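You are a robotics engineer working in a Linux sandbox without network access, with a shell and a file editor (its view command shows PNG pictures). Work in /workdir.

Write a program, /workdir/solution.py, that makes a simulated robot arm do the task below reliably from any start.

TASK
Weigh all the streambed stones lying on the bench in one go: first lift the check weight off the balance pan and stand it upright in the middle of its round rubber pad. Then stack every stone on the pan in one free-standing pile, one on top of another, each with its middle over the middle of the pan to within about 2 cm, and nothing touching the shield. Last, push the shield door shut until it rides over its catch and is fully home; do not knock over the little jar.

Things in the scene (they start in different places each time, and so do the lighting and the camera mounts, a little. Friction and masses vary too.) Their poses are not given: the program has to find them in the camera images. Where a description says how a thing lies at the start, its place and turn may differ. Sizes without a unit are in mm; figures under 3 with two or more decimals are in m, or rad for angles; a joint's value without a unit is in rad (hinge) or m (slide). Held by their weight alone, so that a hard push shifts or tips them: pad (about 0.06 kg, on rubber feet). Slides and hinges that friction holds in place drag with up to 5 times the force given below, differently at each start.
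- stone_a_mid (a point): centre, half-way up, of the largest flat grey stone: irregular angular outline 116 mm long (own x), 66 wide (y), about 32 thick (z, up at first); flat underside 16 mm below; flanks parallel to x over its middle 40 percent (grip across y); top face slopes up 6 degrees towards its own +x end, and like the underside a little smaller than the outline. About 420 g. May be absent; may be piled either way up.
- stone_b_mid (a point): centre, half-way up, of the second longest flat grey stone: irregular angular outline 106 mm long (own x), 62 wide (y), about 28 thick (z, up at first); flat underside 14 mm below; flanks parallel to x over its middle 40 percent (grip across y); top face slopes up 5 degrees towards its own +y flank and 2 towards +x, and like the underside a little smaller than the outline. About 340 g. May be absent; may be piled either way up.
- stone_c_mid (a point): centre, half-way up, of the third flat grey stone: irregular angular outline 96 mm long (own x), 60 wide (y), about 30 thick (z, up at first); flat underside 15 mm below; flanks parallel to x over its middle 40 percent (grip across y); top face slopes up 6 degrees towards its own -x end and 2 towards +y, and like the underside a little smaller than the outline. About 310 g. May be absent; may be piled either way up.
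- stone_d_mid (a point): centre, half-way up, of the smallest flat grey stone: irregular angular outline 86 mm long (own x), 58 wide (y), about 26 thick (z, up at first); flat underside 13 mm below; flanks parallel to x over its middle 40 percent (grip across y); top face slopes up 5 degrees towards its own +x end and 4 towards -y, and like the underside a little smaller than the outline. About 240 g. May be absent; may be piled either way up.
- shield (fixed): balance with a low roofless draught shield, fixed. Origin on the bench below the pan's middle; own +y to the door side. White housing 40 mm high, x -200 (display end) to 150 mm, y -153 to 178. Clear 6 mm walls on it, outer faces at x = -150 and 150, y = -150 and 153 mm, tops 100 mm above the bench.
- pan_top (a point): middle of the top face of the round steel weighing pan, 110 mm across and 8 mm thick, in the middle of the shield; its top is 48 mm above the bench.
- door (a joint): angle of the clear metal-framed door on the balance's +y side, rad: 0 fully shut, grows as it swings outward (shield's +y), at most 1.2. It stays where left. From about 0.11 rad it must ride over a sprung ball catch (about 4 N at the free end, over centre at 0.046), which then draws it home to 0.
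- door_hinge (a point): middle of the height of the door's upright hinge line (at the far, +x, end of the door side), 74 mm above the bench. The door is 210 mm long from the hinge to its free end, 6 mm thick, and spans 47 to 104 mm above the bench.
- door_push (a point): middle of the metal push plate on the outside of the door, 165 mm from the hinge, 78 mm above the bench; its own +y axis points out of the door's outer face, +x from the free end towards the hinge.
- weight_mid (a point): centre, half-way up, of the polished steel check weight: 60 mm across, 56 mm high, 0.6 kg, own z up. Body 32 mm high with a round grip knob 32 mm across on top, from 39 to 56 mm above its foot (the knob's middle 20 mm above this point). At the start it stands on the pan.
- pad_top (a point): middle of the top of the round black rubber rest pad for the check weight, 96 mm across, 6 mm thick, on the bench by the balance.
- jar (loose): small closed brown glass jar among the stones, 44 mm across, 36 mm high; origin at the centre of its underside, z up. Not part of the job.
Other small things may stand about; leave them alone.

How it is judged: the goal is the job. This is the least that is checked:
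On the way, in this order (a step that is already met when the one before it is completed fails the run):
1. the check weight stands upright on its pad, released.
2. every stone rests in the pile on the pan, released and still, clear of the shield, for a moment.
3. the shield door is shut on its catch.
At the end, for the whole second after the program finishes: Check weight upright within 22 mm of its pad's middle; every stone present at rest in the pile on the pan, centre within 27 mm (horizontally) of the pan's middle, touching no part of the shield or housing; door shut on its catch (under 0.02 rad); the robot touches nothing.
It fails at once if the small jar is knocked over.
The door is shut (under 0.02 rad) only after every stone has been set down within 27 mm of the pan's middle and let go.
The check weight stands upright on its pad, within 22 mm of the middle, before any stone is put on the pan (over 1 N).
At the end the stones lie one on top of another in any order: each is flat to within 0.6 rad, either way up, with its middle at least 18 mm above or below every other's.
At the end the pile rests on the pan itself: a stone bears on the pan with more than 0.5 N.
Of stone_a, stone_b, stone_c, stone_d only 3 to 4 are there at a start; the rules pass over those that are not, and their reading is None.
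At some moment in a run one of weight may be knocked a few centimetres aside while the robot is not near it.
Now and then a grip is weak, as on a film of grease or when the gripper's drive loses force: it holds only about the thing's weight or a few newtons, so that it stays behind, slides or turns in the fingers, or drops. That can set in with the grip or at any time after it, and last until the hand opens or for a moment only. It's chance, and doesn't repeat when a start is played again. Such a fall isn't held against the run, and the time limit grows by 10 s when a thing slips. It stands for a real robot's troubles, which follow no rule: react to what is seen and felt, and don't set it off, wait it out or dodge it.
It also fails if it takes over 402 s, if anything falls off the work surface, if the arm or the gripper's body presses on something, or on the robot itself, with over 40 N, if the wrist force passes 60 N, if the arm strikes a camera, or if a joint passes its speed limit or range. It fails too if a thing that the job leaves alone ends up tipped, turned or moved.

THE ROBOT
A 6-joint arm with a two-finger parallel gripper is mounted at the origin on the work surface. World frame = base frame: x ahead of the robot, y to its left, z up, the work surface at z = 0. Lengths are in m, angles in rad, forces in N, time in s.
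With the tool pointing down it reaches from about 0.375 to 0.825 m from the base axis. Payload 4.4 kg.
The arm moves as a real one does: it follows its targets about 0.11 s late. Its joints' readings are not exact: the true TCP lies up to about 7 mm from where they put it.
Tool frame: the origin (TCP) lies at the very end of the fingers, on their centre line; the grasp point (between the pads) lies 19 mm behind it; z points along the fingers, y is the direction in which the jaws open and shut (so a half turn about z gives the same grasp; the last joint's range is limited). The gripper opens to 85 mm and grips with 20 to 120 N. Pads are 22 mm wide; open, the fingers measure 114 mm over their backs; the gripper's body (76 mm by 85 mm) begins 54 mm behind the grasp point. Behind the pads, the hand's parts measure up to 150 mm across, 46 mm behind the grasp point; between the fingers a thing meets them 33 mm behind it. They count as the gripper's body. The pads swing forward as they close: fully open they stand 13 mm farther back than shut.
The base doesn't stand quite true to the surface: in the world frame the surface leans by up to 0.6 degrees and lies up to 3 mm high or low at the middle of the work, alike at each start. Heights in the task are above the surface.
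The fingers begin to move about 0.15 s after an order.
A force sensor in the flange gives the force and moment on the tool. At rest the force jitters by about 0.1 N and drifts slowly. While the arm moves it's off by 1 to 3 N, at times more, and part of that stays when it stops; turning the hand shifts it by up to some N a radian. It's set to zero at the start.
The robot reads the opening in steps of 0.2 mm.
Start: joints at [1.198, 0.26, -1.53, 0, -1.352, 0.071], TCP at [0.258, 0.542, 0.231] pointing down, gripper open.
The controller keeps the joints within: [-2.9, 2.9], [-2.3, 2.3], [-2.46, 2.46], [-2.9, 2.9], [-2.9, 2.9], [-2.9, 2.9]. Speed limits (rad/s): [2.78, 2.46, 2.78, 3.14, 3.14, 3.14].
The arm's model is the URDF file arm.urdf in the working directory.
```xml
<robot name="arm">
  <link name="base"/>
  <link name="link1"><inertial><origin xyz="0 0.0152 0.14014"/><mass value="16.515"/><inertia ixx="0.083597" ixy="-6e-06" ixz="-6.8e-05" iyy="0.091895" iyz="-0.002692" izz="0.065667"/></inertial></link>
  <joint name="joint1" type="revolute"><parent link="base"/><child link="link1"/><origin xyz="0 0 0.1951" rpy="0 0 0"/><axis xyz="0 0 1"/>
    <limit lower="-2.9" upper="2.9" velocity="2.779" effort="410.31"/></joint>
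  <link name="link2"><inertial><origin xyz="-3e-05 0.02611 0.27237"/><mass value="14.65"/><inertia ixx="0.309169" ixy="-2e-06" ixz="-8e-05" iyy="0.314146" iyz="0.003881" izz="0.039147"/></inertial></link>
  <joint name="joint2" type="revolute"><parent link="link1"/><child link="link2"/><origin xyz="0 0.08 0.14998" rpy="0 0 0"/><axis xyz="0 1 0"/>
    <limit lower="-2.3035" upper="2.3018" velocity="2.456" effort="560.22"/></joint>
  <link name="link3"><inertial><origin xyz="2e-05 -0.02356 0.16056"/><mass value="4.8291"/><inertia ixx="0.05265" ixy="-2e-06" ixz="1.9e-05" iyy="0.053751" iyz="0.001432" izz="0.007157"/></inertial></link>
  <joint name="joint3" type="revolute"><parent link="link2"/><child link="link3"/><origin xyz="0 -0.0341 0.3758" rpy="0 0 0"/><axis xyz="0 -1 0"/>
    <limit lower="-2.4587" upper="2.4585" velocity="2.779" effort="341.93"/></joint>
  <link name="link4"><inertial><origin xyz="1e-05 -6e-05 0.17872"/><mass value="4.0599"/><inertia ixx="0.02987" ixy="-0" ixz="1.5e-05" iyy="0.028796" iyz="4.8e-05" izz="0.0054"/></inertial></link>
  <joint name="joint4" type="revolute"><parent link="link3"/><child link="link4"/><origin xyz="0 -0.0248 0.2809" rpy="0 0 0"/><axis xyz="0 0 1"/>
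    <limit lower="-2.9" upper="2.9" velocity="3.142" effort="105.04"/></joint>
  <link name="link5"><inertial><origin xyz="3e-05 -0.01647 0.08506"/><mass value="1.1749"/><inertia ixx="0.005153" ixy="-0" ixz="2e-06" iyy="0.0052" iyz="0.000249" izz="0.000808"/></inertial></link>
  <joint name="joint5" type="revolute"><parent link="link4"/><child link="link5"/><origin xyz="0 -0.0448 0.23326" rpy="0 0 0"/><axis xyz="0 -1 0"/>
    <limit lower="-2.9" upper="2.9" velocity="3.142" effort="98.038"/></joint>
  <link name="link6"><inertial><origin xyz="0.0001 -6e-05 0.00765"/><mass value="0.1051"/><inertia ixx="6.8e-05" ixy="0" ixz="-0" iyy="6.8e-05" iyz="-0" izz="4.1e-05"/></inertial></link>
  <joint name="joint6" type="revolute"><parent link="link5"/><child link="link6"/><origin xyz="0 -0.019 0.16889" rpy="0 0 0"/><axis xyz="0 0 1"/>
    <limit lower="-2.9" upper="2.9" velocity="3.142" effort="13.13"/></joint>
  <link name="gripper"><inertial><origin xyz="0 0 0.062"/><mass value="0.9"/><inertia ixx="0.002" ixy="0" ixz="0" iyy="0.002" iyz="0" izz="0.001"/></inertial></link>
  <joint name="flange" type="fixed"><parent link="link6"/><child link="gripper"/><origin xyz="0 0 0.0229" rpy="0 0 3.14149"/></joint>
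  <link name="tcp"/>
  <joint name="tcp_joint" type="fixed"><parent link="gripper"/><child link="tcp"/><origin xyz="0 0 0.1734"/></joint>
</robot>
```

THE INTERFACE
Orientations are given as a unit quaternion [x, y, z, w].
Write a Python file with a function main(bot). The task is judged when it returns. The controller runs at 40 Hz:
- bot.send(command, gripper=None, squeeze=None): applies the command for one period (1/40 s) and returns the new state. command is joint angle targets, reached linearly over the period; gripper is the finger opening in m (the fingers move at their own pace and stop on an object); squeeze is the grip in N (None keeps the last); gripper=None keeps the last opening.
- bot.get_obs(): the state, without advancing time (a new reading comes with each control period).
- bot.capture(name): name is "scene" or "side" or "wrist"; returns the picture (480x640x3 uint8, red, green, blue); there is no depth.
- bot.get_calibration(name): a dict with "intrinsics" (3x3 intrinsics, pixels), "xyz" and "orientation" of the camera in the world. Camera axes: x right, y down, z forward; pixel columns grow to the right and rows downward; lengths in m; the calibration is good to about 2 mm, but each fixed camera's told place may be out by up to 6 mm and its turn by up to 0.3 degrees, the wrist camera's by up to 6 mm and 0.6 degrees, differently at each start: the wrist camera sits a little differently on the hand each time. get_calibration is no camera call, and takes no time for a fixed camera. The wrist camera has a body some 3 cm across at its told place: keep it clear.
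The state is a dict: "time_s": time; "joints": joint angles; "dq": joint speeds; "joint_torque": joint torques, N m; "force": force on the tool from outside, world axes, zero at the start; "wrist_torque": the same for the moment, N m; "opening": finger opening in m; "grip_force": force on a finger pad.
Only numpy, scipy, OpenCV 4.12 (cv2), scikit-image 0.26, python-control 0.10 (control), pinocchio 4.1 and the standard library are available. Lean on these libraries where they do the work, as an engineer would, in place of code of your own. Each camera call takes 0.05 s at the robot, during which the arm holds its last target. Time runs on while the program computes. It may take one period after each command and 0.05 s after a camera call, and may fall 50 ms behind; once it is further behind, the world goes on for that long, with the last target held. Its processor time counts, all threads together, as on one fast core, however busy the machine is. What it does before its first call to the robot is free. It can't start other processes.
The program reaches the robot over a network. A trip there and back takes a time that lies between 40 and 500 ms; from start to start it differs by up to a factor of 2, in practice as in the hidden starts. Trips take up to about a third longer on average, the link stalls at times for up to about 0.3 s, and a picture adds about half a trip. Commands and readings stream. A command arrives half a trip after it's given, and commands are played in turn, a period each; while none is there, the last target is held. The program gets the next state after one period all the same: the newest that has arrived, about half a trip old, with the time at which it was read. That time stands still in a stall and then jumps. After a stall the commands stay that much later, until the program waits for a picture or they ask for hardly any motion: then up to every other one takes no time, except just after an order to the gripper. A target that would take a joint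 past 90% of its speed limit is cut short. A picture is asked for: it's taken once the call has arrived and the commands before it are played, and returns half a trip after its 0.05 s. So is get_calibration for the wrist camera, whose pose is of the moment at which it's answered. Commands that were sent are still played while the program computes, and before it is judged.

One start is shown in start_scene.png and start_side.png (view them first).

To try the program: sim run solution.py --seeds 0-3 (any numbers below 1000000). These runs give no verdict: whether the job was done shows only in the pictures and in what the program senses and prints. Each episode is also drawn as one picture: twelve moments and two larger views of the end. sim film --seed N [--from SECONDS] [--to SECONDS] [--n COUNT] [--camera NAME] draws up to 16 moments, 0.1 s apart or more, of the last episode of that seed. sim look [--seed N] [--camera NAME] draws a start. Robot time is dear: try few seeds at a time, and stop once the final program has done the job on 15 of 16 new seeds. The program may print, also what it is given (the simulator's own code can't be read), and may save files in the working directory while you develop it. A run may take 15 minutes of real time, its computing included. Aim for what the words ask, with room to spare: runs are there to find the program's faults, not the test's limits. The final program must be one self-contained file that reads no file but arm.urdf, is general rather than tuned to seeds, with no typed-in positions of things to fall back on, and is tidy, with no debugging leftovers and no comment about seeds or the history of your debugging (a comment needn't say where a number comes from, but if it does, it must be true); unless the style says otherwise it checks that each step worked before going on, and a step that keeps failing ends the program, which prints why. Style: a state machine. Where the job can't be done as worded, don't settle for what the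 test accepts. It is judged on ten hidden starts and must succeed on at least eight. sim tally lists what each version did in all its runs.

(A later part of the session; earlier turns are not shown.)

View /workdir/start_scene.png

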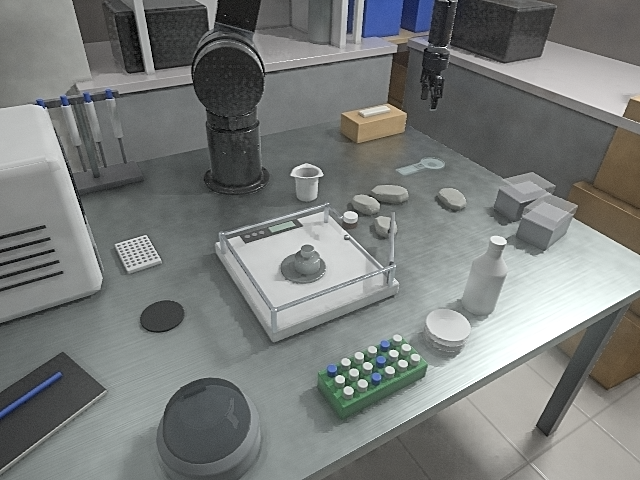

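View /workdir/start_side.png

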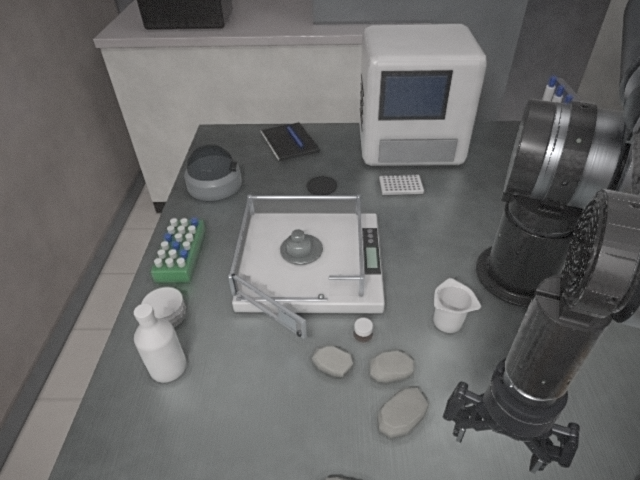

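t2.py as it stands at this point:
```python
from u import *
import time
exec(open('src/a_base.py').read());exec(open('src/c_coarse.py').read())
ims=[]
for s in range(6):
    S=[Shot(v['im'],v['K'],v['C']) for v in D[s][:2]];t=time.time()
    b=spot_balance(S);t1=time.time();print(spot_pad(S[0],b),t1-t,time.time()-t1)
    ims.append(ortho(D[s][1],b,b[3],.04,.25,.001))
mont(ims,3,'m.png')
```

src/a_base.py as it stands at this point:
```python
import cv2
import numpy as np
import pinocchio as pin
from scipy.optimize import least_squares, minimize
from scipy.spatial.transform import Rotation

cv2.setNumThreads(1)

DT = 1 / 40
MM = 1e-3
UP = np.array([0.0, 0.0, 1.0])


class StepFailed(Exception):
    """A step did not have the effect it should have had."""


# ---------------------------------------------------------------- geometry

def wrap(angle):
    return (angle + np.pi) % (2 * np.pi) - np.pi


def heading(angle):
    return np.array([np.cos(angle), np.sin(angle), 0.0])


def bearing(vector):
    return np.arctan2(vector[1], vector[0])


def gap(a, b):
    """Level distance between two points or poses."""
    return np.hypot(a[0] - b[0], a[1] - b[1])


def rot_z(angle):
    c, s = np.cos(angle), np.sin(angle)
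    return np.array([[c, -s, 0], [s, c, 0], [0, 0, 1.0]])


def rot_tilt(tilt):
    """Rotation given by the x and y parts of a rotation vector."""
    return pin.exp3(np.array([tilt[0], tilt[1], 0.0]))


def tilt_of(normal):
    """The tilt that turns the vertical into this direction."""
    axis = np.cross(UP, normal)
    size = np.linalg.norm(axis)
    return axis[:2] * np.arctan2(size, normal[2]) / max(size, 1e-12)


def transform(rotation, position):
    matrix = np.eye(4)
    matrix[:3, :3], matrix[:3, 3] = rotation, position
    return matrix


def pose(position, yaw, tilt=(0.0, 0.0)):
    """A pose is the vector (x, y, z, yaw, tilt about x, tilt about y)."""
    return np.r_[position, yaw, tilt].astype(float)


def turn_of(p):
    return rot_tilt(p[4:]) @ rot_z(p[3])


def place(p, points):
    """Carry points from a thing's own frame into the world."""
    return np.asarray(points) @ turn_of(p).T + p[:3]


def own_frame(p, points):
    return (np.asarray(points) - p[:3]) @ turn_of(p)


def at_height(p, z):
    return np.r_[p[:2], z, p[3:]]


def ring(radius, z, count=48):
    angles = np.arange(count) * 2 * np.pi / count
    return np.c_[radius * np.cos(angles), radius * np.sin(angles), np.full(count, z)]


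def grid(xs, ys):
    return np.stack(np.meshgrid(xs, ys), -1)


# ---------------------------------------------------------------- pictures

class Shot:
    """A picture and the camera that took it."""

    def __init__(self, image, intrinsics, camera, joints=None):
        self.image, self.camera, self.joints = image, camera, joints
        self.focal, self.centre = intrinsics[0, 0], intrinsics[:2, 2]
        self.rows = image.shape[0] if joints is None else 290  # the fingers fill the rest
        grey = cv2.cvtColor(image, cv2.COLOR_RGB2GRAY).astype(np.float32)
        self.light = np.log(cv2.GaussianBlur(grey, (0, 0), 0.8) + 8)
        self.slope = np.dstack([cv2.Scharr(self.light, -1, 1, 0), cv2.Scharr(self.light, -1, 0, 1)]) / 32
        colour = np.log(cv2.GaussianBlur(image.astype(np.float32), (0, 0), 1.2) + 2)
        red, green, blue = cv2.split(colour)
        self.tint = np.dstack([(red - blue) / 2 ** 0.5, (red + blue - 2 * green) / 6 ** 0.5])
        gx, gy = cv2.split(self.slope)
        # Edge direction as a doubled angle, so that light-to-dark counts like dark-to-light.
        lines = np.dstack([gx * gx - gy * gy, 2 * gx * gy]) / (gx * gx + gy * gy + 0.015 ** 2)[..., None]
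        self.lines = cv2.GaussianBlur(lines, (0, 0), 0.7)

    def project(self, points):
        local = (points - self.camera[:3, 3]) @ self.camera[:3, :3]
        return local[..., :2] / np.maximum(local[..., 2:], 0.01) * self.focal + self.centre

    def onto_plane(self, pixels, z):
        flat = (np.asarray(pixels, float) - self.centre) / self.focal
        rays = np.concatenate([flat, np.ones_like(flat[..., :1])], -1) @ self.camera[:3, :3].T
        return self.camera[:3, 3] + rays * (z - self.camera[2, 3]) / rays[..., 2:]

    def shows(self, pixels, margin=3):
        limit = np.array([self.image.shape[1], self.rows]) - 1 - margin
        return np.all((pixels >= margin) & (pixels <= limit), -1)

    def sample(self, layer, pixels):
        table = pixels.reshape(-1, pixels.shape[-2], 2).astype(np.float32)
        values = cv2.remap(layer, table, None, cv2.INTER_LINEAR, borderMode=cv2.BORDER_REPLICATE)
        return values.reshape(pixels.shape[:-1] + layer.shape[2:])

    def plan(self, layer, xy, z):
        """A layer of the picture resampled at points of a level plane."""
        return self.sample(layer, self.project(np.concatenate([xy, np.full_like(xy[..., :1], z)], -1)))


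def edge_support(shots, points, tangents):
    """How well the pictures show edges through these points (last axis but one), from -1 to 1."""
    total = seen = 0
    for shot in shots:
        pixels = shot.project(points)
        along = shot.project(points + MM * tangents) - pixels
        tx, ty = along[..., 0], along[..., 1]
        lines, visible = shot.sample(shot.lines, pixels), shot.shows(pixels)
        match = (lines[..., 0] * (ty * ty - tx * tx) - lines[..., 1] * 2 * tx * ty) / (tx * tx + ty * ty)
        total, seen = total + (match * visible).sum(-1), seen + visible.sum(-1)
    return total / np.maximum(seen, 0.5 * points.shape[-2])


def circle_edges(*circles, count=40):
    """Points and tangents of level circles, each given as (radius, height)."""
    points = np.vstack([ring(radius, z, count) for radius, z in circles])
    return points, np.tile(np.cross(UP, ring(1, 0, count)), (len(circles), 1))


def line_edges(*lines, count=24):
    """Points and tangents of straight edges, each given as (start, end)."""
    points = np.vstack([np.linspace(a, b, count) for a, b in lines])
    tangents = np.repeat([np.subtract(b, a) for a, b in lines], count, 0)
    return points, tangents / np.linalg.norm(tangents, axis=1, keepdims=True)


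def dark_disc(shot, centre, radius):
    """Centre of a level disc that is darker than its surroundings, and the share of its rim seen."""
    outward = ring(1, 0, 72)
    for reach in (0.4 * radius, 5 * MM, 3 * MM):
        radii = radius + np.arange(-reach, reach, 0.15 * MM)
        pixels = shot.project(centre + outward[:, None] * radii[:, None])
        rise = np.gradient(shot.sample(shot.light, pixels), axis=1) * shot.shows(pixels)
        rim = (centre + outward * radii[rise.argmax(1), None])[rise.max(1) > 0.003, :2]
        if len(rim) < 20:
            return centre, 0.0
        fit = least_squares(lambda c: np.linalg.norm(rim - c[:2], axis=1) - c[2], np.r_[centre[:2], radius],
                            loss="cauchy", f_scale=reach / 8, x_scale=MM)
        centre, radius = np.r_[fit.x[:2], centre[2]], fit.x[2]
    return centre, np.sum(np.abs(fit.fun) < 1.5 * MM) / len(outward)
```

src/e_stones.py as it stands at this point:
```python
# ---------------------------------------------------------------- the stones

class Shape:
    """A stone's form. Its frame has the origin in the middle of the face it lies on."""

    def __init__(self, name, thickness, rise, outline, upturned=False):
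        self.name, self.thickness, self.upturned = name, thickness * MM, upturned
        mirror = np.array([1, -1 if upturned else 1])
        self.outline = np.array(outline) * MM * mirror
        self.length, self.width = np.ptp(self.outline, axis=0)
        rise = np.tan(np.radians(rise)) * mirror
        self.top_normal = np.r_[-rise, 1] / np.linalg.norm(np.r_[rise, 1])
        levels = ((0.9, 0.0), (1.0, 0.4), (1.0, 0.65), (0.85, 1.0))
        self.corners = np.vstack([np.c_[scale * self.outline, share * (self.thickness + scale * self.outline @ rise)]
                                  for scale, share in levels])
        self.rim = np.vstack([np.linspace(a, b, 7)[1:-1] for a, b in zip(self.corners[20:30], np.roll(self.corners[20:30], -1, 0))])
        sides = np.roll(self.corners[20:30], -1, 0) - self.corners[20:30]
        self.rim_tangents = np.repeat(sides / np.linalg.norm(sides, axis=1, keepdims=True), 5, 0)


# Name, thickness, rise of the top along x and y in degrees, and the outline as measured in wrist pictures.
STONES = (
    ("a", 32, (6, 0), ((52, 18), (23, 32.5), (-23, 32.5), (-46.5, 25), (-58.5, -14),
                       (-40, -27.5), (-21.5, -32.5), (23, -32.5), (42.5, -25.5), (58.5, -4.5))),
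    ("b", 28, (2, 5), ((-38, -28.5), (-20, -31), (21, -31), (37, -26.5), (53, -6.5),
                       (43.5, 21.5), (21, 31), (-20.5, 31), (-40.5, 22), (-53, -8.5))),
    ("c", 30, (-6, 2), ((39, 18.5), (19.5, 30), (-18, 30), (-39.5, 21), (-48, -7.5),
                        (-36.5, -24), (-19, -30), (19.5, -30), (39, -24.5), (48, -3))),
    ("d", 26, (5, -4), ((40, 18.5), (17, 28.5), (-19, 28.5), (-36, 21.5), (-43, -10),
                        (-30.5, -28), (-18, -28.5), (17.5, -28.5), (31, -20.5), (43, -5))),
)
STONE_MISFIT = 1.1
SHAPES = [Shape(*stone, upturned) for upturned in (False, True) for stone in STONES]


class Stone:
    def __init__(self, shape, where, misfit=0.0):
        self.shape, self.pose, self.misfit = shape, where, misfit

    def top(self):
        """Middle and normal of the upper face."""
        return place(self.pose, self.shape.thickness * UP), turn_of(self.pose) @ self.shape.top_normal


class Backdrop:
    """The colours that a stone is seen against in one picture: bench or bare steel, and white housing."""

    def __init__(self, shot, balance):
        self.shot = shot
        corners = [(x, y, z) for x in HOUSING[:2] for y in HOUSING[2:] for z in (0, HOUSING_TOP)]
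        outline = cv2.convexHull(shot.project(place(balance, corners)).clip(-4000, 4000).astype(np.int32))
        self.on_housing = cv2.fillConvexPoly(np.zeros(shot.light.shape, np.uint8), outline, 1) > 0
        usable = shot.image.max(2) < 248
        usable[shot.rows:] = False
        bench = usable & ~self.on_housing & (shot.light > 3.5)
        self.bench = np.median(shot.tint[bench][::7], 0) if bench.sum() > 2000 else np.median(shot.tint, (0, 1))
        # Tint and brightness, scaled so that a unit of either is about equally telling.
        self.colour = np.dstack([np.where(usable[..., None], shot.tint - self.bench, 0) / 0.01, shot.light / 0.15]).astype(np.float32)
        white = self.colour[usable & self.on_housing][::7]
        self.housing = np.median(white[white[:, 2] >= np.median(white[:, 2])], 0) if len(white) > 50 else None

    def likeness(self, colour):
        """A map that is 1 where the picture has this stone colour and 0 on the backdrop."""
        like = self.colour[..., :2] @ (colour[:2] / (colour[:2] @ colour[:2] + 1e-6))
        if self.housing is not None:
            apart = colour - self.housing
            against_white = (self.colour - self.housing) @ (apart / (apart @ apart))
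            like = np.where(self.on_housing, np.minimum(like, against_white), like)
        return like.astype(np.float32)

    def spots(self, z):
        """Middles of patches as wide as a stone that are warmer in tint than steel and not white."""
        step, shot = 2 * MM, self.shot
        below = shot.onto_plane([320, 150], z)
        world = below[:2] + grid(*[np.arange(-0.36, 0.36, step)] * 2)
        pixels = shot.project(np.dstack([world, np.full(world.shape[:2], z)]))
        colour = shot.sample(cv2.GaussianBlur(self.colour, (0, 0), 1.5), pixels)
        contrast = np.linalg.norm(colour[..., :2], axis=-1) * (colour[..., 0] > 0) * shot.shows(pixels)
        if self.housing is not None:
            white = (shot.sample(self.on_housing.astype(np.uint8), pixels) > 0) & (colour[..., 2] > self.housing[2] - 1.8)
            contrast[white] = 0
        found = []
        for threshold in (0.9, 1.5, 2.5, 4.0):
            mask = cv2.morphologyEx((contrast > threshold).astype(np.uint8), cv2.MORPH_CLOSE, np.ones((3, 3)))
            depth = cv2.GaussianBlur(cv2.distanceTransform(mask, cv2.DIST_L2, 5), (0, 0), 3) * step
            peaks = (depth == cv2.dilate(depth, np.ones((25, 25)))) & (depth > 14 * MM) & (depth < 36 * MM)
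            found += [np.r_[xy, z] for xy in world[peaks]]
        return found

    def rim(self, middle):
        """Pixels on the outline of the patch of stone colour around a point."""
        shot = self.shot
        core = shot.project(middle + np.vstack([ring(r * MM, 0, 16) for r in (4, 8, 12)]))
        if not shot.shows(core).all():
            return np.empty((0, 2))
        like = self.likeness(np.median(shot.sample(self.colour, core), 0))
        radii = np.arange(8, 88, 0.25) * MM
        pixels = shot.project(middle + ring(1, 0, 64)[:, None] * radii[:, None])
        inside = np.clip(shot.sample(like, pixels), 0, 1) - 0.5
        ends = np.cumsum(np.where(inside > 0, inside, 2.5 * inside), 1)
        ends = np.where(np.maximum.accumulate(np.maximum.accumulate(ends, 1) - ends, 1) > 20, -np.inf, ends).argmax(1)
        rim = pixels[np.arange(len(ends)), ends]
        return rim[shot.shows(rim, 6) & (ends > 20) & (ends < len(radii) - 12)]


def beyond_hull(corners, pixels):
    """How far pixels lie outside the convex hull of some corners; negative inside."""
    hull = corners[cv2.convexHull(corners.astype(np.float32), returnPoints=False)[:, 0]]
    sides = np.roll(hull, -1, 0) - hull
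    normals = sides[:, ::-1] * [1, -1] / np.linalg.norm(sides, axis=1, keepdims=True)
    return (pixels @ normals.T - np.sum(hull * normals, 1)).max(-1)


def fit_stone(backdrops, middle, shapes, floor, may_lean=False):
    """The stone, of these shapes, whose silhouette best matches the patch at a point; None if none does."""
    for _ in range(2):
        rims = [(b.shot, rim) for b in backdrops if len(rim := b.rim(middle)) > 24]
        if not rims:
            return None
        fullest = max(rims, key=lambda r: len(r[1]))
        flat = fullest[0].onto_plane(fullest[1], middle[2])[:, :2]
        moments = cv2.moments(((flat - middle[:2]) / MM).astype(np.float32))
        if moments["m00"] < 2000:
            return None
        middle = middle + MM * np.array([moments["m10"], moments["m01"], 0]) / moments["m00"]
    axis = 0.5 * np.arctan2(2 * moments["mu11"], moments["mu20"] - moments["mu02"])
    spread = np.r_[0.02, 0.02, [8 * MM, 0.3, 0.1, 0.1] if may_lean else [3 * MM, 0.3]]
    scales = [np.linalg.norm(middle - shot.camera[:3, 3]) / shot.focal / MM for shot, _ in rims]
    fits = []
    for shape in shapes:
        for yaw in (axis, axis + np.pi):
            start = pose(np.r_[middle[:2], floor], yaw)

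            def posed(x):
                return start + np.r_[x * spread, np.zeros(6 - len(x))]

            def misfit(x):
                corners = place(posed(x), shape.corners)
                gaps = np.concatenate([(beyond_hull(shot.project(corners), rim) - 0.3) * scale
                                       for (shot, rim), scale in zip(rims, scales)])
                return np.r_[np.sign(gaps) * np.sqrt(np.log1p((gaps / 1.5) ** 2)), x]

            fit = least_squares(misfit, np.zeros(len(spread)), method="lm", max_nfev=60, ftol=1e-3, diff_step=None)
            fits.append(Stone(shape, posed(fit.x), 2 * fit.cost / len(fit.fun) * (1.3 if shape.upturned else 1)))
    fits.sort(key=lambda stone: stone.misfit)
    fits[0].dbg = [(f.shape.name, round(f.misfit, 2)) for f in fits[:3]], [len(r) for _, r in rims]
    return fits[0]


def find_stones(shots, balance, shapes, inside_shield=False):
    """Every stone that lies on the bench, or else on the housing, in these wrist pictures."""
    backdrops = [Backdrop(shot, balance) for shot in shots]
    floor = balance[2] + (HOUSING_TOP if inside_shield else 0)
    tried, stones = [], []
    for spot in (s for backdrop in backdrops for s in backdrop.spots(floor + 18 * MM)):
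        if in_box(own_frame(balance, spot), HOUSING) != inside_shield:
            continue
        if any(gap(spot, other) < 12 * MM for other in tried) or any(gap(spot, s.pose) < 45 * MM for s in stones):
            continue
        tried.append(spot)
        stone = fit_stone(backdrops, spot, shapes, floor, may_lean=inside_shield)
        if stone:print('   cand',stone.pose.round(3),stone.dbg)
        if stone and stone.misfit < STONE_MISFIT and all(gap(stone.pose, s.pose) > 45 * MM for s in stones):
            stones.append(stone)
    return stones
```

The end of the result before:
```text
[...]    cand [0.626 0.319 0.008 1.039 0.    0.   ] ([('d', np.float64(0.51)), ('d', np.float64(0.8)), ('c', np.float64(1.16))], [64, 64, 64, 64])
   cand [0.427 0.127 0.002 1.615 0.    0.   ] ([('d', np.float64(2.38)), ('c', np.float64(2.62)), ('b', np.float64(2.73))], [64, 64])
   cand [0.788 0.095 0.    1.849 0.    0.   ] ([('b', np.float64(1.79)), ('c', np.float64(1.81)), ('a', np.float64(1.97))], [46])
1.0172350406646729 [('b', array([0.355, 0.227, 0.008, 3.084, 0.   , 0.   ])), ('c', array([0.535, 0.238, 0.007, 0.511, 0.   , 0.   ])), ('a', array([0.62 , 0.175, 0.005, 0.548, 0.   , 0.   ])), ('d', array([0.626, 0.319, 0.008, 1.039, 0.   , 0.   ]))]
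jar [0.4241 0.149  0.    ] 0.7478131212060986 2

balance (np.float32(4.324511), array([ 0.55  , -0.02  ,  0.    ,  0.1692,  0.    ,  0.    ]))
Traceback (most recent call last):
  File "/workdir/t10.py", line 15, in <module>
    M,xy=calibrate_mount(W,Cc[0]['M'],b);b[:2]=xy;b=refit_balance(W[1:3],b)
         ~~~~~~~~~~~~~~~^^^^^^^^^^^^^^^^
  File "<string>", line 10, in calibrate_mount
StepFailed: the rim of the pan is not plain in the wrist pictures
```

```bash
cd /workdir; cat >> src/b_arm.py <<'E'


def tip_setback(opening):
    """How far behind the TCP the fingertips stand at this opening."""
    return 13 * MM * (opening / OPEN) ** 2.7


class Dropped(StepFailed):
    """The fingers have closed on nothing while they should hold a thing."""


class Arm:
    """Straight moves of the hand, moves that stop at a touch, the gripper and the cameras."""

    def __init__(self, bot):
        self.bot = bot
        self.state = bot.get_obs()
        self.joints = np.array(self.state["joints"])
        tool = forward(self.joints)
        self.pose = pose(tool[:3, 3], bearing(tool[:, 0]))
        self.forces = deque([self.state["force"]], maxlen=12)
        self.held_width = self.lost_at = None
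        self.intrinsics, camera = self.calibration("wrist")
        self.mount = np.linalg.inv(tool) @ camera

    @property
    def time(self):
        return self.state["time_s"]

    @property
    def position(self):
        return forward(np.array(self.state["joints"]))[:3, 3]

    @property
    def force(self):
        return np.median(self.forces, 0)

    def tick(self, **gripper):
        """Run one control period; tell whether it brought a new reading."""
        before = self.time
        self.state = self.bot.send(self.joints, **gripper)
        if self.time > before:
            self.forces.append(self.state["force"])
        if self.held_width and self.lost_at is None and self.state["opening"] < self.held_width - 8 * MM:
            self.lost_at = self.position
        return self.time > before

    def wait(self, seconds):
        for _ in range(round(seconds / DT)):
            self.tick()

    def aim(self, target):
        self.joints, self.pose = inverse(target, self.joints), target

    def check_grip(self):
        if self.lost_at is not None:
            raise Dropped("the load left the fingers")

    def move(self, target, speed=0.22, max_push=35.0):
        """Go in a straight line, smoothly; the whole path is solved before the arm starts."""
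        way = target - self.pose
        shares = np.linspace(0, 1, 3 + int(np.linalg.norm(way * [1, 1, 1, 0.1, 0.3, 0.3]) / 0.006))
        path = [self.joints]
        for share in shares[1:]:
            path.append(inverse(self.pose + share * way, path[-1]))
        path = CubicSpline(shares, path)
        joint_time = np.max(np.abs(path(shares, 1)) / [0.7, 0.5, 0.6, 0.9, 0.9, 1.15])
        steps = int(max(np.linalg.norm(way[:3]) / speed + 0.35, joint_time, 0.5) / DT)
        resting = self.force
        for t in np.arange(1, steps + 1) / steps:
            self.joints = path(t ** 3 * (10 - 15 * t + 6 * t * t))
            self.tick()
            if np.linalg.norm(self.state["force"] - resting) > max_push:
                self.recoil()
                raise StepFailed("the hand ran into something")
        self.pose = target

    def recoil(self):
        """Give up the target and go back to where the arm was last read."""
        back = np.array(self.state["joints"])
        for self.joints in np.linspace(self.joints, back, 2 + int(np.abs(back - self.joints).max() / 0.02))[1:]:
            self.tick()
        tool = forward(back)
        tilt = tilt_of(-tool[:3, 2])
        yaw = self.pose[3] + wrap(bearing(rot_tilt(tilt).T @ tool[:3, 0]) - self.pose[3])
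        self.pose = pose(tool[:3, 3], yaw, tilt)

    def settle(self, tolerance=2.5 * MM):
        """Wait until the readings show the arm at rest at its target."""
        recent = deque(maxlen=6)
        for _ in range(100):
            if self.tick():
                recent.append(np.array(self.state["joints"]))
                if (len(recent) == recent.maxlen and np.ptp(recent, axis=0).max() < 0.0008
                        and np.abs(recent[-1] - self.joints).max() < 0.01
                        and np.linalg.norm(self.position - self.pose[:3]) < tolerance):
                    return

    def creep(self, target, speed, touched):
        """Move slowly until touched(change of force) holds; return the hand's position then, or None."""
        start, resting = self.pose, self.force
        length = np.linalg.norm(target[:3] - start[:3])
        along = (target[:3] - start[:3]) / length
        done, stale = 0.0, 0
        for _ in range(int((1.6 * length / speed + 4) / DT)):
            stale = 0 if self.tick() else stale + 1
            self.check_grip()
            if touched(self.state["force"] - resting):
                contact = self.position
                self.aim(np.r_[contact - 0.2 * MM * along, self.pose[3:]])
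                return contact
            reached = (self.position - start[:3]) @ along
            if reached > length - 0.5 * MM and done >= length:
                break
            # The arm is stiff and the link slow: never let the target run far ahead of the readings.
            if stale < 2 and done - reached < 0.7 * MM + 0.4 * speed:
                done = min(done + speed * DT, length)
                self.aim(start + (target - start) * done / length)
        return None

    def feel_down(self, z, above, below, threshold=3.0):
        """Lower the hand until it bears on something expected at TCP height z; return that height or None."""
        if self.pose[2] > z + above + 0.02:
            self.move(at_height(self.pose, z + above + 0.012), speed=0.12, max_push=10)
        self.move(at_height(self.pose, z + above), speed=0.02, max_push=10)
        self.settle(1.5 * MM)
        for stop, speed in ((z + 4 * MM, 5 * MM), (z - below, 3 * MM)):
            if self.pose[2] > stop + MM:
                contact = self.creep(at_height(self.pose, stop), speed, lambda push: push[2] > threshold)
                if contact is not None:
                    return contact[2]
        return None

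    def fingers(self, opening, squeeze=None):
        """Order an opening, wait until the fingers have stopped, and return where they did."""
        self.held_width = self.lost_at = None
        self.tick(gripper=opening, squeeze=squeeze)
        start, recent = self.state["opening"], deque(maxlen=8)
        for count in range(120):
            if self.tick():
                recent.append(self.state["opening"])
                stopped = len(recent) == recent.maxlen and np.ptp(recent) < 0.5 * MM
                if abs(recent[-1] - opening) < MM or (stopped and (abs(recent[-1] - start) > 2 * MM or count > 50)):
                    break
        return self.state["opening"]

    def grip(self, width, squeeze):
        found = self.fingers(0.0, squeeze)
        if abs(found - width) > 6 * MM:
            raise StepFailed(f"the fingers stopped at {found / MM:.0f} mm, not at {width / MM:.0f} mm")
        self.held_width = found

    def yaw_for(self, point, *yaws):
        """Of these hand yaws, give or take whole turns, the nearest that the last joint allows at a point."""
        middle = bearing(point) - 0.05
        allowed = [middle + wrap(yaw - middle) for yaw in yaws if abs(wrap(yaw - middle)) < 2.65]
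        return min(allowed, key=lambda yaw: abs(yaw - self.pose[3])) if allowed else None

    def travel(self, target, height):
        """Rise to a safe height, cross over, and come down to the target."""
        if self.pose[2] < height - 5 * MM:
            self.move(at_height(self.pose, height), speed=0.15)
        self.check_grip()
        self.move(at_height(target, max(height, target[2])))
        self.check_grip()
        if target[2] < height:
            self.move(target, speed=0.15, max_push=12)

    def calibration(self, name):
        told = self.bot.get_calibration(name)
        return np.array(told["intrinsics"]), transform(Rotation.from_quat(told["orientation"]).as_matrix(), told["xyz"])

    def fixed_shot(self, name):
        return Shot(self.bot.capture(name), *self.calibration(name))

    def look_at(self, point, yaw, distance, height, slant=0.18):
        """Take a wrist picture from almost straight above a point, which then shows clear of the fingers."""
        ray = np.array([0, -slant, 1]) / np.hypot(slant, 1)
        offset = rot_z(yaw) @ POINT_DOWN @ (self.mount[:3, 3] + self.mount[:3, :3] @ ray * distance)
        self.tick(gripper=OPEN)
        target = pose(point[:3] - offset, yaw)
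        self.travel(target, height if gap(target, self.pose) > 0.12 else min(height, target[2]))
        self.settle(4 * MM)
        image = self.bot.capture("wrist")
        self.tick()
        joints = np.array(self.state["joints"])
        return Shot(image, self.intrinsics, forward(joints) @ self.mount, joints)
E
python - <<'E'
s=open('src/a_base.py').read()
s=s.replace("import cv2\n","from collections import deque\n\nimport cv2\n").replace("from scipy.optimize","from scipy.interpolate import CubicSpline\nfrom scipy.optimize")
open('src/a_base.py','w').write(s)
s=open('src/e_stones.py').read()
s=s.replace('''        fullest = max(rims, key=lambda r: len(r[1]))
''','''        rims.sort(key=lambda r: 60 * gap(r[0].camera[:3, 3], middle) - len(r[1]))
        rims = rims[:2 if may_lean else 1]
        fullest = rims[0]
''').replace("STONE_MISFIT = 1.1","STONE_MISFIT = 0.8")
open('src/e_stones.py','w').write(s)
s=open('src/d_fine.py').read()
s=s.replace("> 0.17)","> 0.11)")
open('src/d_fine.py','w').write(s)
E
cat > src/f_job.py <<'E'
# ---------------------------------------------------------------- planning

def trace(corners, top):
    """Obstacle points (x, y, height of the top) along a line of corners."""
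    corners = np.asarray(corners)[:, :2]
    points = np.vstack([np.linspace(a, b, 2 + int(gap(a, b) / (3 * MM))) for a, b in zip(corners, corners[1:])])
    return np.c_[points, np.full(len(points), top)]


def box_gap(points, half_x, y_from, y_to):
    """Least distance from points to the box |x| < half_x, y_from < |y| < y_to; negative inside."""
    dx, dy = np.abs(points[:, 0]) - half_x, np.maximum(y_from - np.abs(points[:, 1]), np.abs(points[:, 1]) - y_to)
    return np.min(np.hypot(np.maximum(dx, 0), np.maximum(dy, 0)) + np.minimum(np.maximum(dx, dy), 0), initial=1.0)


def hand_clearance(hand, opening, obstacles):
    """Level room around the hand on its way straight down to this pose."""
    own = own_frame(pose(hand[:3], hand[3]), obstacles)
    back = opening / 2 + 14.5 * MM
    parts = ((0, 12 * MM, opening / 2, back),  # pads
             (45 * MM, 20 * MM, opening / 2, back + 9 * MM),  # finger links
             (56 * MM, 20 * MM, -1, 65 * MM + 0.12 * opening),  # knuckles
             (68 * MM, 38 * MM, -1, 43 * MM))  # body
    return min(box_gap(own[own[:, 2] > behind], *box) for behind, *box in parts)


def plan_grasp(stone, obstacles):
    """Room left, hand pose and opening of the best grip across the stone's flanks."""
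    options = []
    for spare in (20 * MM, 15 * MM, 11 * MM):
        opening = min(stone.shape.width + spare, OPEN)
        for shift in (0, 5 * MM, -5 * MM, 10 * MM, -10 * MM):
            middle = place(stone.pose, [shift, 0, stone.shape.thickness / 2])
            hand = pose(np.r_[middle[:2], stone.pose[2] - tip_setback(opening)], stone.pose[3])
            room = hand_clearance(hand, opening, obstacles)
            options.append((min(room, spare / 2) - 0.1 * abs(shift), room, hand, opening))
    return max(options, key=lambda option: option[0])[1:]


# ---------------------------------------------------------------- the job

TIME_LIMIT = 395.0
SAFE_HEIGHT = 0.21  # for the empty hand, over everything on the bench near the job
SQUEEZE = 30.0
CLOSE, WIDE = 0.27, 0.42  # camera distances


class Job:
    """The state machine. A state returns the next state, or raises StepFailed to go to its fallback."""

    def __init__(self, bot):
        self.arm = Arm(bot)
        self.start_bearing = bearing(self.arm.pose)
        self.balance = self.pad = self.door = self.jar = None
        self.weight_near = self.weight_picture = None
        self.stones, self.pile, self.stone = None, [], None
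        self.in_hand = self.origin = None
        self.touches = []
        self.any_dropped = False

    def run(self):
        fallback = {
            self.spot: self.spot,
            self.measure_balance: self.spot,
            self.measure_pad: self.measure_pad,
            self.pick_weight: self.pick_weight,
            self.set_weight: self.pick_weight,
            self.check_weight: self.pick_weight,
            self.survey: self.survey,
            self.choose: self.survey,
            self.pick_stone: self.recover,
            self.set_stone: self.recover,
            self.set_aside: self.recover,
            self.check_pile: self.recover,
            self.recover: self.recover,
            self.make_room: self.make_room,
            self.shut_door: self.shut_door,
            self.check_door: self.shut_door,
            self.finish: self.finish,
        }
        failures = Counter()
        state = self.spot
        while state:
            name = state.__name__
            if self.arm.time > TIME_LIMIT:
                print(f"stopped before {name}: out of time")
                return
            print(f"{self.arm.time:5.1f} s  {name}")
            try:
                state = state()
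            except StepFailed as why:
                print(f"{self.arm.time:5.1f} s  {name} failed: {why}")
                self.let_go()
                failures[name] += 1
                if failures[name] > 3:
                    print(f"stopped: {name} keeps failing: {why}")
                    return
                state = fallback[state]
        print(f"{self.arm.time:5.1f} s  done: {len(self.pile)} stones piled, weight on its pad, door shut")

    # -- helpers

    def let_go(self):
        """After a failure: free the fingers and go straight up."""
        arm = self.arm
        if arm.state["opening"] > 20 * MM and arm.lost_at is None:
            arm.fingers(min(arm.state["opening"] + 12 * MM, OPEN))
        arm.held_width = arm.lost_at = None
        if arm.pose[2] < SAFE_HEIGHT:
            arm.move(at_height(arm.pose, SAFE_HEIGHT), speed=0.1, max_push=np.inf)

    def level(self, point):
        """Height of the bench near a point as the arm feels it, and how far that may be out."""
        if not self.touches:
            return 0.0, 11 * MM
        nearest = min(self.touches, key=lambda touch: gap(touch, point))
        return nearest[2], min(3 * MM + 0.015 * gap(nearest, point), 11 * MM)

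    def feel(self, height, above=0.0, below=0.0):
        """Feel for a surface this far over the bench; return how much higher than expected it was."""
        level, doubt = self.level(self.arm.pose)
        z = self.arm.feel_down(level + height, doubt + above, doubt + below + 2 * MM)
        print('   felt', None if z is None else round((z - level - height) / MM, 1), 'level', round(level / MM, 1), self.arm.force.round(1))
        if z is None:
            raise StepFailed("the hand felt nothing where it should have touched")
        return z - level - height

    def note_level(self, excess):
        self.touches.insert(0, np.r_[self.arm.pose[:2], self.level(self.arm.pose)[0] + excess])

    def shield(self, with_door=True):
        """Obstacle points of the balance."""
        x0, x1, y0, y1 = HOUSING
        lines = [([(x0, y0), (x1, y0), (x1, y1), (x0, y1), (x0, y0)], HOUSING_TOP), (WALL_CORNERS * 1.035, WALL_TOP),
                 (WALL_CORNERS * 0.965, WALL_TOP)]
        parts = [place(self.balance, trace(*line)) for line in lines]
        if with_door:
            leaf = np.array([(0, 6), (-212, 10), (-212, -6), (0, -6)]) * MM
            parts.append(place(door_frame(self.balance, self.door), trace(leaf, WALL_TOP)))
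        return np.vstack(parts)

    def obstacles(self, stone, with_door=True):
        parts = [self.shield(with_door), self.jar + ring(JAR_RADIUS, JAR_TOP)]
        for other in self.stones + self.pile:
            if other is not stone:
                outline = np.vstack([other.shape.outline, other.shape.outline[:1]])
                parts.append(place(other.pose, trace(outline, other.shape.thickness)))
        return np.vstack(parts)

    def look(self, point, height, yaw, distance=CLOSE, **aim):
        """A wrist picture of the point at this height over the bench."""
        target = np.r_[point[:2], self.balance[2] + height]
        return self.arm.look_at(target, self.arm.yaw_for(target, yaw, *[] if abs(wrap(yaw - bearing(point))) < 2.5 else [yaw + np.pi]),
                                distance, SAFE_HEIGHT, **aim)

    def look_at_door(self):
        shot = self.look(place(self.balance, [0.02, 0.16, 0]), WALL_TOP, self.balance[3] + np.pi / 2, 0.36)
        self.seen_balance = refit_balance([shot], self.balance)
        self.door = read_door([shot], self.seen_balance)

    def pad_picture(self):
        """The pad and what stands on it, cut from the scene camera's picture."""
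        shot = self.arm.fixed_shot("scene")
        u, v = shot.project(self.pad + 25 * MM * UP).round().astype(int)
        return shot.light[max(v - 36, 0):v + 37, max(u - 36, 0):u + 37]

    def weight_undisturbed(self):
        """Does the scene camera still show the weight as it was when last checked from close by?"""
        match = cv2.matchTemplate(self.pad_picture(), self.weight_picture[12:-12, 12:-12], cv2.TM_CCOEFF_NORMED)
        print('   watch', match[12, 12], match.max())
        return match[11:14, 11:14].max() > 0.85

    def weight_yaw(self, point, lean=UP):
        """Hand yaw with room beside the shield and, if the weight leans, with the jaws set to right it."""
        obstacles = self.shield()
        yaws = bearing(point) + np.arange(-2.2, 2.21, 0.1)

        def merit(yaw):
            room = hand_clearance(pose(point, yaw), 60 * MM, obstacles)
            return min(room, 0.025) - 0.1 * abs(lean @ heading(yaw)) - 0.002 * abs(yaw - bearing(point))

        return max(yaws, key=merit)

    def locate_weight(self):
        """Two fresh close views of the weight, searched for more widely if it is not where it was."""
        for near, distance, radius in ((self.weight_near, CLOSE, 0.06), (self.weight_near, WIDE, 0.13),
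                                       (self.balance, WIDE, 0.13), (self.pad, WIDE, 0.13)):
            height = weight_resting_at(near[:2], self.balance, self.pad)[0][2] + 45 * MM
            shot = self.look(near, height, bearing(near), distance)
            found = find_weight([shot], near, radius, self.balance, self.pad)
            if found:
                foot, axis = found
                shot = self.look(foot, foot[2] + 45 * MM, self.weight_yaw(foot + 40 * MM * UP, axis), 0.25, slant=0.1)
                again = find_weight([shot], foot, 0.025, self.balance, self.pad)
                if again and gap(again[0], foot) < 6 * MM:
                    self.weight_near = again[0]
                    return again
        raise StepFailed("the check weight is nowhere to be seen standing upright")

    def push_door(self, angle):
        """Swing the door to an angle with the closed fingers on its push plate."""
        def finger_at(door_angle, off=0.0):
            frame = door_frame(self.seen_balance, door_angle)
            tip = place(frame, [-165 * MM, 16 * MM + off, 0])
            return pose(np.r_[tip[:2], self.level(tip)[0] + 70 * MM], frame[3] - np.pi / 2)

        arm = self.arm
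        arm.tick(gripper=0.0, squeeze=60.0)
        arm.travel(finger_at(self.door, 18 * MM), SAFE_HEIGHT)
        arm.settle()
        for step in np.linspace(self.door, angle, 2 + int(abs(self.door - angle) / 0.25))[1:]:
            arm.move(finger_at(step), speed=0.035, max_push=25)
        return finger_at

    # -- states

    def spot(self):
        shots = [self.arm.fixed_shot(name) for name in ("scene", "side")]
        self.balance = spot_balance(shots)
        self.pad = spot_pad(shots[0], self.balance)
        self.weight_near = self.balance[:3]
        return self.measure_balance

    def measure_balance(self):
        yaw = bearing(self.balance)
        views = ((2.0, WIDE), (2.0, CLOSE), (0.0, CLOSE), (-2.0, CLOSE), (-1.6, WIDE))
        shots = [self.look(self.balance, PAN_TOP, yaw + turn, distance) for turn, distance in views]
        self.arm.mount, self.balance[:2] = calibrate_mount(shots, self.arm.mount, self.balance)
        self.balance[2:4] = refit_balance([shots[0], shots[-1]], self.balance)[2:4]
        self.look_at_door()
        return self.measure_pad

    def measure_pad(self):
        for distance in (0.36, 0.33):
            shot = self.look(self.pad, PAD_TOP, bearing(self.pad), distance)
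            centre, share = dark_disc(shot, np.r_[self.pad[:2], self.balance[2] + PAD_TOP], PAD_RADIUS)
            moved, self.pad = gap(centre, self.pad), np.r_[centre[:2], 0]
            print('   pad', self.pad, share, moved)
            if share > 0.6:
                return self.pick_weight
        raise StepFailed("the pad's rim is not plain in the wrist picture")

    def pick_weight(self):
        arm = self.arm
        foot, axis = self.locate_weight()
        knob = foot + KNOB_TOP * axis
        arm.tick(gripper=0.0, squeeze=SQUEEZE)
        arm.move(pose(np.r_[knob[:2], knob[2] + 0.03], arm.pose[3]), speed=0.12, max_push=12)
        arm.fingers(0.0)
        excess = self.feel(knob[2], above=3 * MM)
        if axis[2] > 0.999:
            self.note_level(excess)
        top = arm.pose[2]
        arm.move(at_height(arm.pose, top + 6 * MM), speed=0.03)
        arm.fingers(60 * MM)
        arm.move(pose(np.r_[(knob - 8 * MM * axis)[:2], top - 14.5 * MM], arm.pose[3]), speed=0.025, max_push=10)
        arm.settle(1.2 * MM)
        arm.grip(2 * KNOB_RADIUS, SQUEEZE)
        self.in_hand = KNOB_TOP - (top - arm.position[2])
        return self.set_weight

    def set_weight(self):
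        arm = self.arm
        crosses = in_box(own_frame(self.balance, arm.pose[:3]), HOUSING, WEIGHT_RADIUS) or gap(arm.pose, self.pad) > 0.12
        height = self.level(arm.pose)[0] + self.in_hand + (WALL_TOP + 18 * MM if crosses else 30 * MM)
        above_pad = np.r_[self.pad[:2], height]
        try:
            arm.travel(pose(above_pad, self.weight_yaw(self.pad + (PAD_TOP + self.in_hand) * UP)), height)
            self.weight_near = self.pad
            excess = self.feel(PAD_TOP + self.in_hand, above=12 * MM)
        except Dropped:
            self.weight_near = arm.lost_at
            raise
        arm.fingers(60 * MM)
        arm.move(at_height(arm.pose, arm.pose[2] + 0.04), speed=0.08)
        return self.check_weight

    def check_weight(self):
        arm = self.arm
        if arm.pose[2] < SAFE_HEIGHT:
            arm.move(at_height(arm.pose, SAFE_HEIGHT), speed=0.15)
        picture = self.pad_picture()
        shot = self.look(self.pad, PAD_TOP + 30 * MM, bearing(self.pad), 0.3)
        centre, share = dark_disc(shot, self.pad + (self.balance[2] + PAD_TOP) * UP, PAD_RADIUS)
        if share > 0.5:
            self.pad = np.r_[centre[:2], 0]
        found = find_weight([shot], self.pad, 0.07, self.balance, self.pad)
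        if not found:
            raise StepFailed("the weight does not stand on the pad")
        self.weight_near = found[0]
        print(f"         the weight stands {gap(found[0], self.pad) / MM:.0f} mm from the pad's middle")
        if gap(found[0], self.pad) > 10 * MM:
            raise StepFailed("the weight is off the middle of the pad")
        self.weight_picture = picture
        return self.survey if self.stones is None else self.choose

    def remaining_shapes(self):
        piled = {stone.shape.name for stone in self.pile}
        return [s for s in SHAPES if s.name not in piled and (self.any_dropped or not s.upturned)]

    def survey(self):
        """Sweep the bench on the door side for stones and the jar."""
        bearings = np.linspace(bearing(place(self.balance, [0, 0.22, 0])), self.start_bearing - 0.1, 5)
        shots = [self.look(0.55 * heading(b), 0.0, b + np.pi / 2, 0.47) for b in bearings]
        self.stones = find_stones(shots, self.balance, self.remaining_shapes())
        jar = find_jar(shots, self.balance[2])
        self.jar = self.jar if jar is None else jar
        print(f"         stones on the bench: {', '.join(s.shape.name for s in self.stones) or 'none'}")
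        if self.jar is None:
            raise StepFailed("the jar is not to be seen")
        if len(self.stones) + len(self.pile) < 3:
            raise StepFailed("fewer than three stones are to be seen")
        return self.choose

    def choose(self):
        """Take the largest stone that the hand has room for."""
        if not self.weight_undisturbed():
            return self.check_weight
        if not self.stones:
            return self.shut_door if self.door > 0.015 else self.finish
        self.stones.sort(key=lambda stone: -stone.shape.length)
        rooms = [plan_grasp(stone, self.obstacles(stone))[0] for stone in self.stones]
        print('   rooms', np.round(np.array(rooms) / MM, 1), [round(plan_grasp(s, self.obstacles(s, False))[0] / MM, 1) for s in self.stones], self.door)
        for stone, room in zip(self.stones, rooms):
            self.stone = stone
            if room > 4 * MM:
                return self.pick_stone
            if self.door > 0.25 and plan_grasp(stone, self.obstacles(stone, with_door=False))[0] > room + MM:
                return self.make_room
        self.stone = self.stones[int(np.argmax(rooms))]
        return self.pick_stone

    def make_room(self):
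        """Swing the door in, but short of its catch, as it stands in the way of the hand."""
        self.look_at_door()
        finger_at = self.push_door(0.17)
        self.arm.move(finger_at(0.17, 10 * MM), speed=0.04)
        self.look_at_door()
        if self.door > 0.25:
            raise StepFailed("the door did not swing in")
        return self.choose

    def pick_stone(self):
        arm, stone = self.arm, self.stone
        # Of the two ways round, take the one with the camera farther from the balance if the stone is near it.
        yaws = [stone.pose[3], stone.pose[3] + np.pi]
        if gap(stone.pose, self.balance) < 0.33:
            outward = max(yaws, key=lambda yaw: heading(yaw) @ (stone.pose[:3] - self.balance[:3]))
            yaws = yaws if arm.yaw_for(stone.pose, outward) is None else [outward]
        yaw = arm.yaw_for(stone.pose, *yaws)
        floor = stone.pose[2]
        shot = self.look(stone.pose, floor - self.balance[2] + 18 * MM, yaw)
        seen = fit_stone([Backdrop(shot, self.balance)], stone.pose[:3] + 18 * MM * UP, self.remaining_shapes(), floor)
        if seen: print('   close', seen.pose.round(4), seen.dbg, (seen.pose - stone.pose).round(3))
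        if seen is None or seen.misfit > STONE_MISFIT:
            raise StepFailed("the stone is not plain in the close view")
        stone.shape, stone.pose = seen.shape, at_height(seen.pose, self.balance[2])
        room, hand, opening = plan_grasp(stone, self.obstacles(stone))
        print('   room', room, opening)
        if room < MM:
            raise StepFailed("there is no room for the fingers beside the stone")
        hand[3] = yaw + wrap(2 * (hand[3] - yaw)) / 2
        arm.tick(gripper=opening)
        arm.move(at_height(hand, arm.pose[2]))
        arm.settle()
        excess = self.feel(-tip_setback(opening))
        self.note_level(excess)
        floor = self.level(hand)[0]
        arm.move(at_height(hand, floor + 4.5 * MM - tip_setback(stone.shape.width)), speed=0.02)
        arm.settle(1.2 * MM)
        arm.grip(stone.shape.width, SQUEEZE)
        # The jaws centre and square the stone; along them it stays where it was.
        held = pose(arm.position, hand[3])
        self.in_hand = own_frame(held, np.r_[stone.pose[:2], floor]) * [1, 0, 1], np.pi * round((stone.pose[3] - hand[3]) / np.pi)
        self.origin = held
        print('   grip', arm.held_width, self.in_hand)
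        return self.set_stone

    def plan_place(self):
        """Poses of stone and hand on the pile, turned so that the stone's slope undoes the slope below it."""
        shape, (offset, turn) = self.stone.shape, self.in_hand
        top, normal = self.pile[-1].top() if self.pile else (place(self.balance, PAN_TOP * UP), UP)
        base = np.r_[(self.balance[:3] - normal * shape.thickness / 2)[:2], 0]
        base[2] = normal @ (top - base) / normal[2]
        yaws = bearing(base) - 0.05 + np.arange(-2.6, 2.61, 0.05)

        def cost(yaw):
            slope = np.linalg.norm(tilt_of(Stone(shape, pose(base, yaw + turn, tilt_of(normal))).top()[1]))
            return slope * (len(self.stones) > 1) + 0.005 * abs(yaw - self.arm.pose[3])

        hand = pose(base, min(yaws, key=cost), tilt_of(normal))
        where = hand + [0, 0, 0, turn, 0, 0]
        hand[:3] = place(hand, -offset)
        return where, hand

    def set_stone(self):
        arm = self.arm
        where, hand = self.plan_place()
        level = self.level(hand)[0] - self.balance[2]
        height = level + max(WALL_TOP + 22 * MM, hand[2] + 40 * MM)
        arm.travel(at_height(hand, height), height)
        if not self.pile and not self.weight_undisturbed():
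            return self.set_aside
        excess = self.feel(hand[2] - self.balance[2], above=14 * MM, below=3 * MM)
        arm.fingers(min(arm.held_width + 18 * MM, OPEN))
        self.stones.remove(self.stone)
        self.pile.append(Stone(self.stone.shape, where))
        arm.move(at_height(arm.pose, arm.pose[2] + 0.045), speed=0.06)
        return self.check_pile

    def set_aside(self):
        """Put the held stone back where it came from."""
        raise StepFailed("todo")

    def check_pile(self):
        top = self.pile[-1].top()[0]
        shot = self.look(top, top[2] - self.balance[2], self.arm.pose[3], 0.3)
        return self.choose if self.stones else self.survey

    def recover(self):
        self.any_dropped = True
        return self.survey

    def shut_door(self):
        arm = self.arm
        self.look_at_door()
        finger_at = self.push_door(min(self.door, 0.13))
        arm.settle()
        outward = turn_of(self.balance)[:, 1]
        late = (finger_at(0.02)[:3] @ outward)

        def home(push):
            return push @ outward > (9 if arm.position @ outward < late else 28)

        contact = arm.creep(finger_at(0.05), 6 * MM, home)
        if contact is None:
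            contact = arm.creep(finger_at(-0.04), 3 * MM, home)
        print('   door contact', None if contact is None else (contact - finger_at(0)[:3]) @ outward)
        arm.move(finger_at(0.0, 25 * MM), speed=0.04)
        return self.check_door

    def check_door(self):
        self.look_at_door()
        print(f"         the door stands at {self.door:.3f} rad")
        if self.door > 0.015:
            raise StepFailed("the door is not home")
        return self.finish

    def finish(self):
        if not self.weight_undisturbed():
            return self.check_weight
        self.arm.settle()
        return None


def main(bot):
    Job(bot).run()
E
sed -i 's/from collections import deque/from collections import Counter, deque/' src/a_base.py
cat > devtail.py <<'E'


_main = main
def main(bot):
    import pickle, traceback, sys
    np.set_printoptions(precision=4, suppress=True, linewidth=160)
    log, shots = [], []
    class Spy:
        def __getattr__(s, n): return getattr(bot, n)
        def send(s, q, **k):
            o = bot.send(q, **k); log.append(dict(o, qc=np.array(q), **{'c_' + a: b for a, b in k.items()})); return o
    init = Shot.__init__
    def spy(s, *a):
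        init(s, *a); shots.append(dict(im=s.image, K=a[1], C=a[2], q=s.joints, t=log[-1]['time_s'] if log else 0, shot=s))
    Shot.__init__ = spy
    job = Job(Spy())
    try: job.run()
    except Exception as e:
        if type(e).__module__ == 'builtins': traceback.print_exc(file=sys.stdout)
        else: raise
    finally:
        for s in shots: s['C'] = s.pop('shot').camera
        key = int(shots[0]['C'][0, 3] * 1e5); print('KEY', key)
        pickle.dump(dict(log=log, shots=shots, b=job.balance, pad=job.pad, pile=[(s.shape.name, s.pose) for s in job.pile]), open(f'data/r{key}.pkl', 'wb'))
E
cat > build.sh <<'E'
python - <<'P'
import glob
open('solution.py','w').write('\n\n'.join(open(f).read().strip('\n')+'\n' for f in sorted(glob.glob('src/*.py'))))
P
cat solution.py devtail.py > dev.py
E
cat > run.sh <<'E'
sh build.sh; sim run dev.py --seeds $1 > last.txt; cat last.txt >> all.txt
python - <<'P'
import re,os
s=None
for l in open('last.txt'):
    m=re.match(r'seed (\d+):',l)
    if m:s=m[1]
    m=re.search(r'KEY (\d+)',l)
    if m and os.path.exists(f'data/r{m[1]}.pkl'):os.rename(f'data/r{m[1]}.pkl',f'data/run{s}.pkl')
P
cat last.txt
E
sh run.sh 0
```

```text
seed 0: ran (111.21 s, 1.85 s of it while the program computed)
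  peaks (forces smoothed over 0.04 s; joint_speed as a share of its limit): {'wrist_N': 32.17, 'joint_speed': 0.68}
  printed:
      0.0 s  spot
    balance (np.float32(4.0490294), array([ 0.505 , -0.24  ,  0.    , -0.3108,  0.    ,  0.    ]))
    pad 0.54487866 0.15651791
      0.0 s  measure_balance
    calib [-4.1775 -3.9445 -0.4222 -1.193   9.6954  1.3238 -0.1767 -2.8821] 0.8597249797475115 5
    refit [-1.1498  0.5574 -2.8199 -2.1901] -0.5449922432486645
    refit [-0.1746  0.17    0.3818  3.1645] -0.4720910250771763
    door 0.5860000000000005 0.740252248388197 0.42925295616621584
     20.1 s  measure_pad
       pad [ 0.4815 -0.4918  0.    ] 1.0 0.002790969209410165
     23.0 s  pick_weight
    weight [ 0.5073 -0.2424] 0.5191622217033006 0.26201052063678787
    weight [ 0.5078 -0.2419] 0.5577170720127274 0.2102788125856135
       felt -2.8 level 0.0 [ 6.8 -9.9  0.6]
     38.3 s  set_weight
       felt -1.0 level -2.8 [  6.1 -12.5  -5.6]
     49.5 s  check_weight
    weight [ 0.5    -0.5553] 0.6837381455328667 0.32661987730942893
             the weight stands 66 mm from the pad's middle
     52.6 s  check_weight failed: the weight is off the middle of the pad
     53.4 s  pick_weight
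    weight [ 0.501  -0.5548] 0.6577461283026445 0.29741507682276835
    weight [ 0.5    -0.5558] 0.6321920370431909 0.3231734154296382
       felt 1.0 level -2.8 [ 5.8 -4.   0.3]
     65.1 s  pick_weight failed: the hand ran into something
     67.4 s  pick_weight
    weight [ 0.501  -0.5548] 0.6573772254536556 0.2570309474101814
    weight [ 0.4995 -0.5553] 0.6168604875993478 0.3280878473061181
       felt 0.9 level -2.8 [ 5.5 -3.8 -0. ]
     79.2 s  pick_weight failed: the hand ran into something
     81.5 s  pick_weight
    weight [ 0.501  -0.5533] 0.6484687417295416 0.28487149972557113
    weight [ 0.4995 -0.5543] 0.6216873222372853 0.31841705603433706
       felt 0.9 level -2.8 [ 5.4 -3.9  0. ]
     93.6 s  pick_weight failed: the hand ran into something
     95.9 s  pick_weight
    weight [ 0.5005 -0.5523] 0.6313091089393511 0.26982232522836314
    weight [ 0.499  -0.5538] 0.6259275795167855 0.31990060391468333
       felt 0.9 level -2.8 [ 6.  -3.7  0. ]
    107.4 s  pick_weight failed: the hand ran into something
    stopped: pick_weight keeps failing: the hand ran into something
    KEY 129862
seed 0 drawn, picture: /workdir/pics/film_17_0.png
1 run
```

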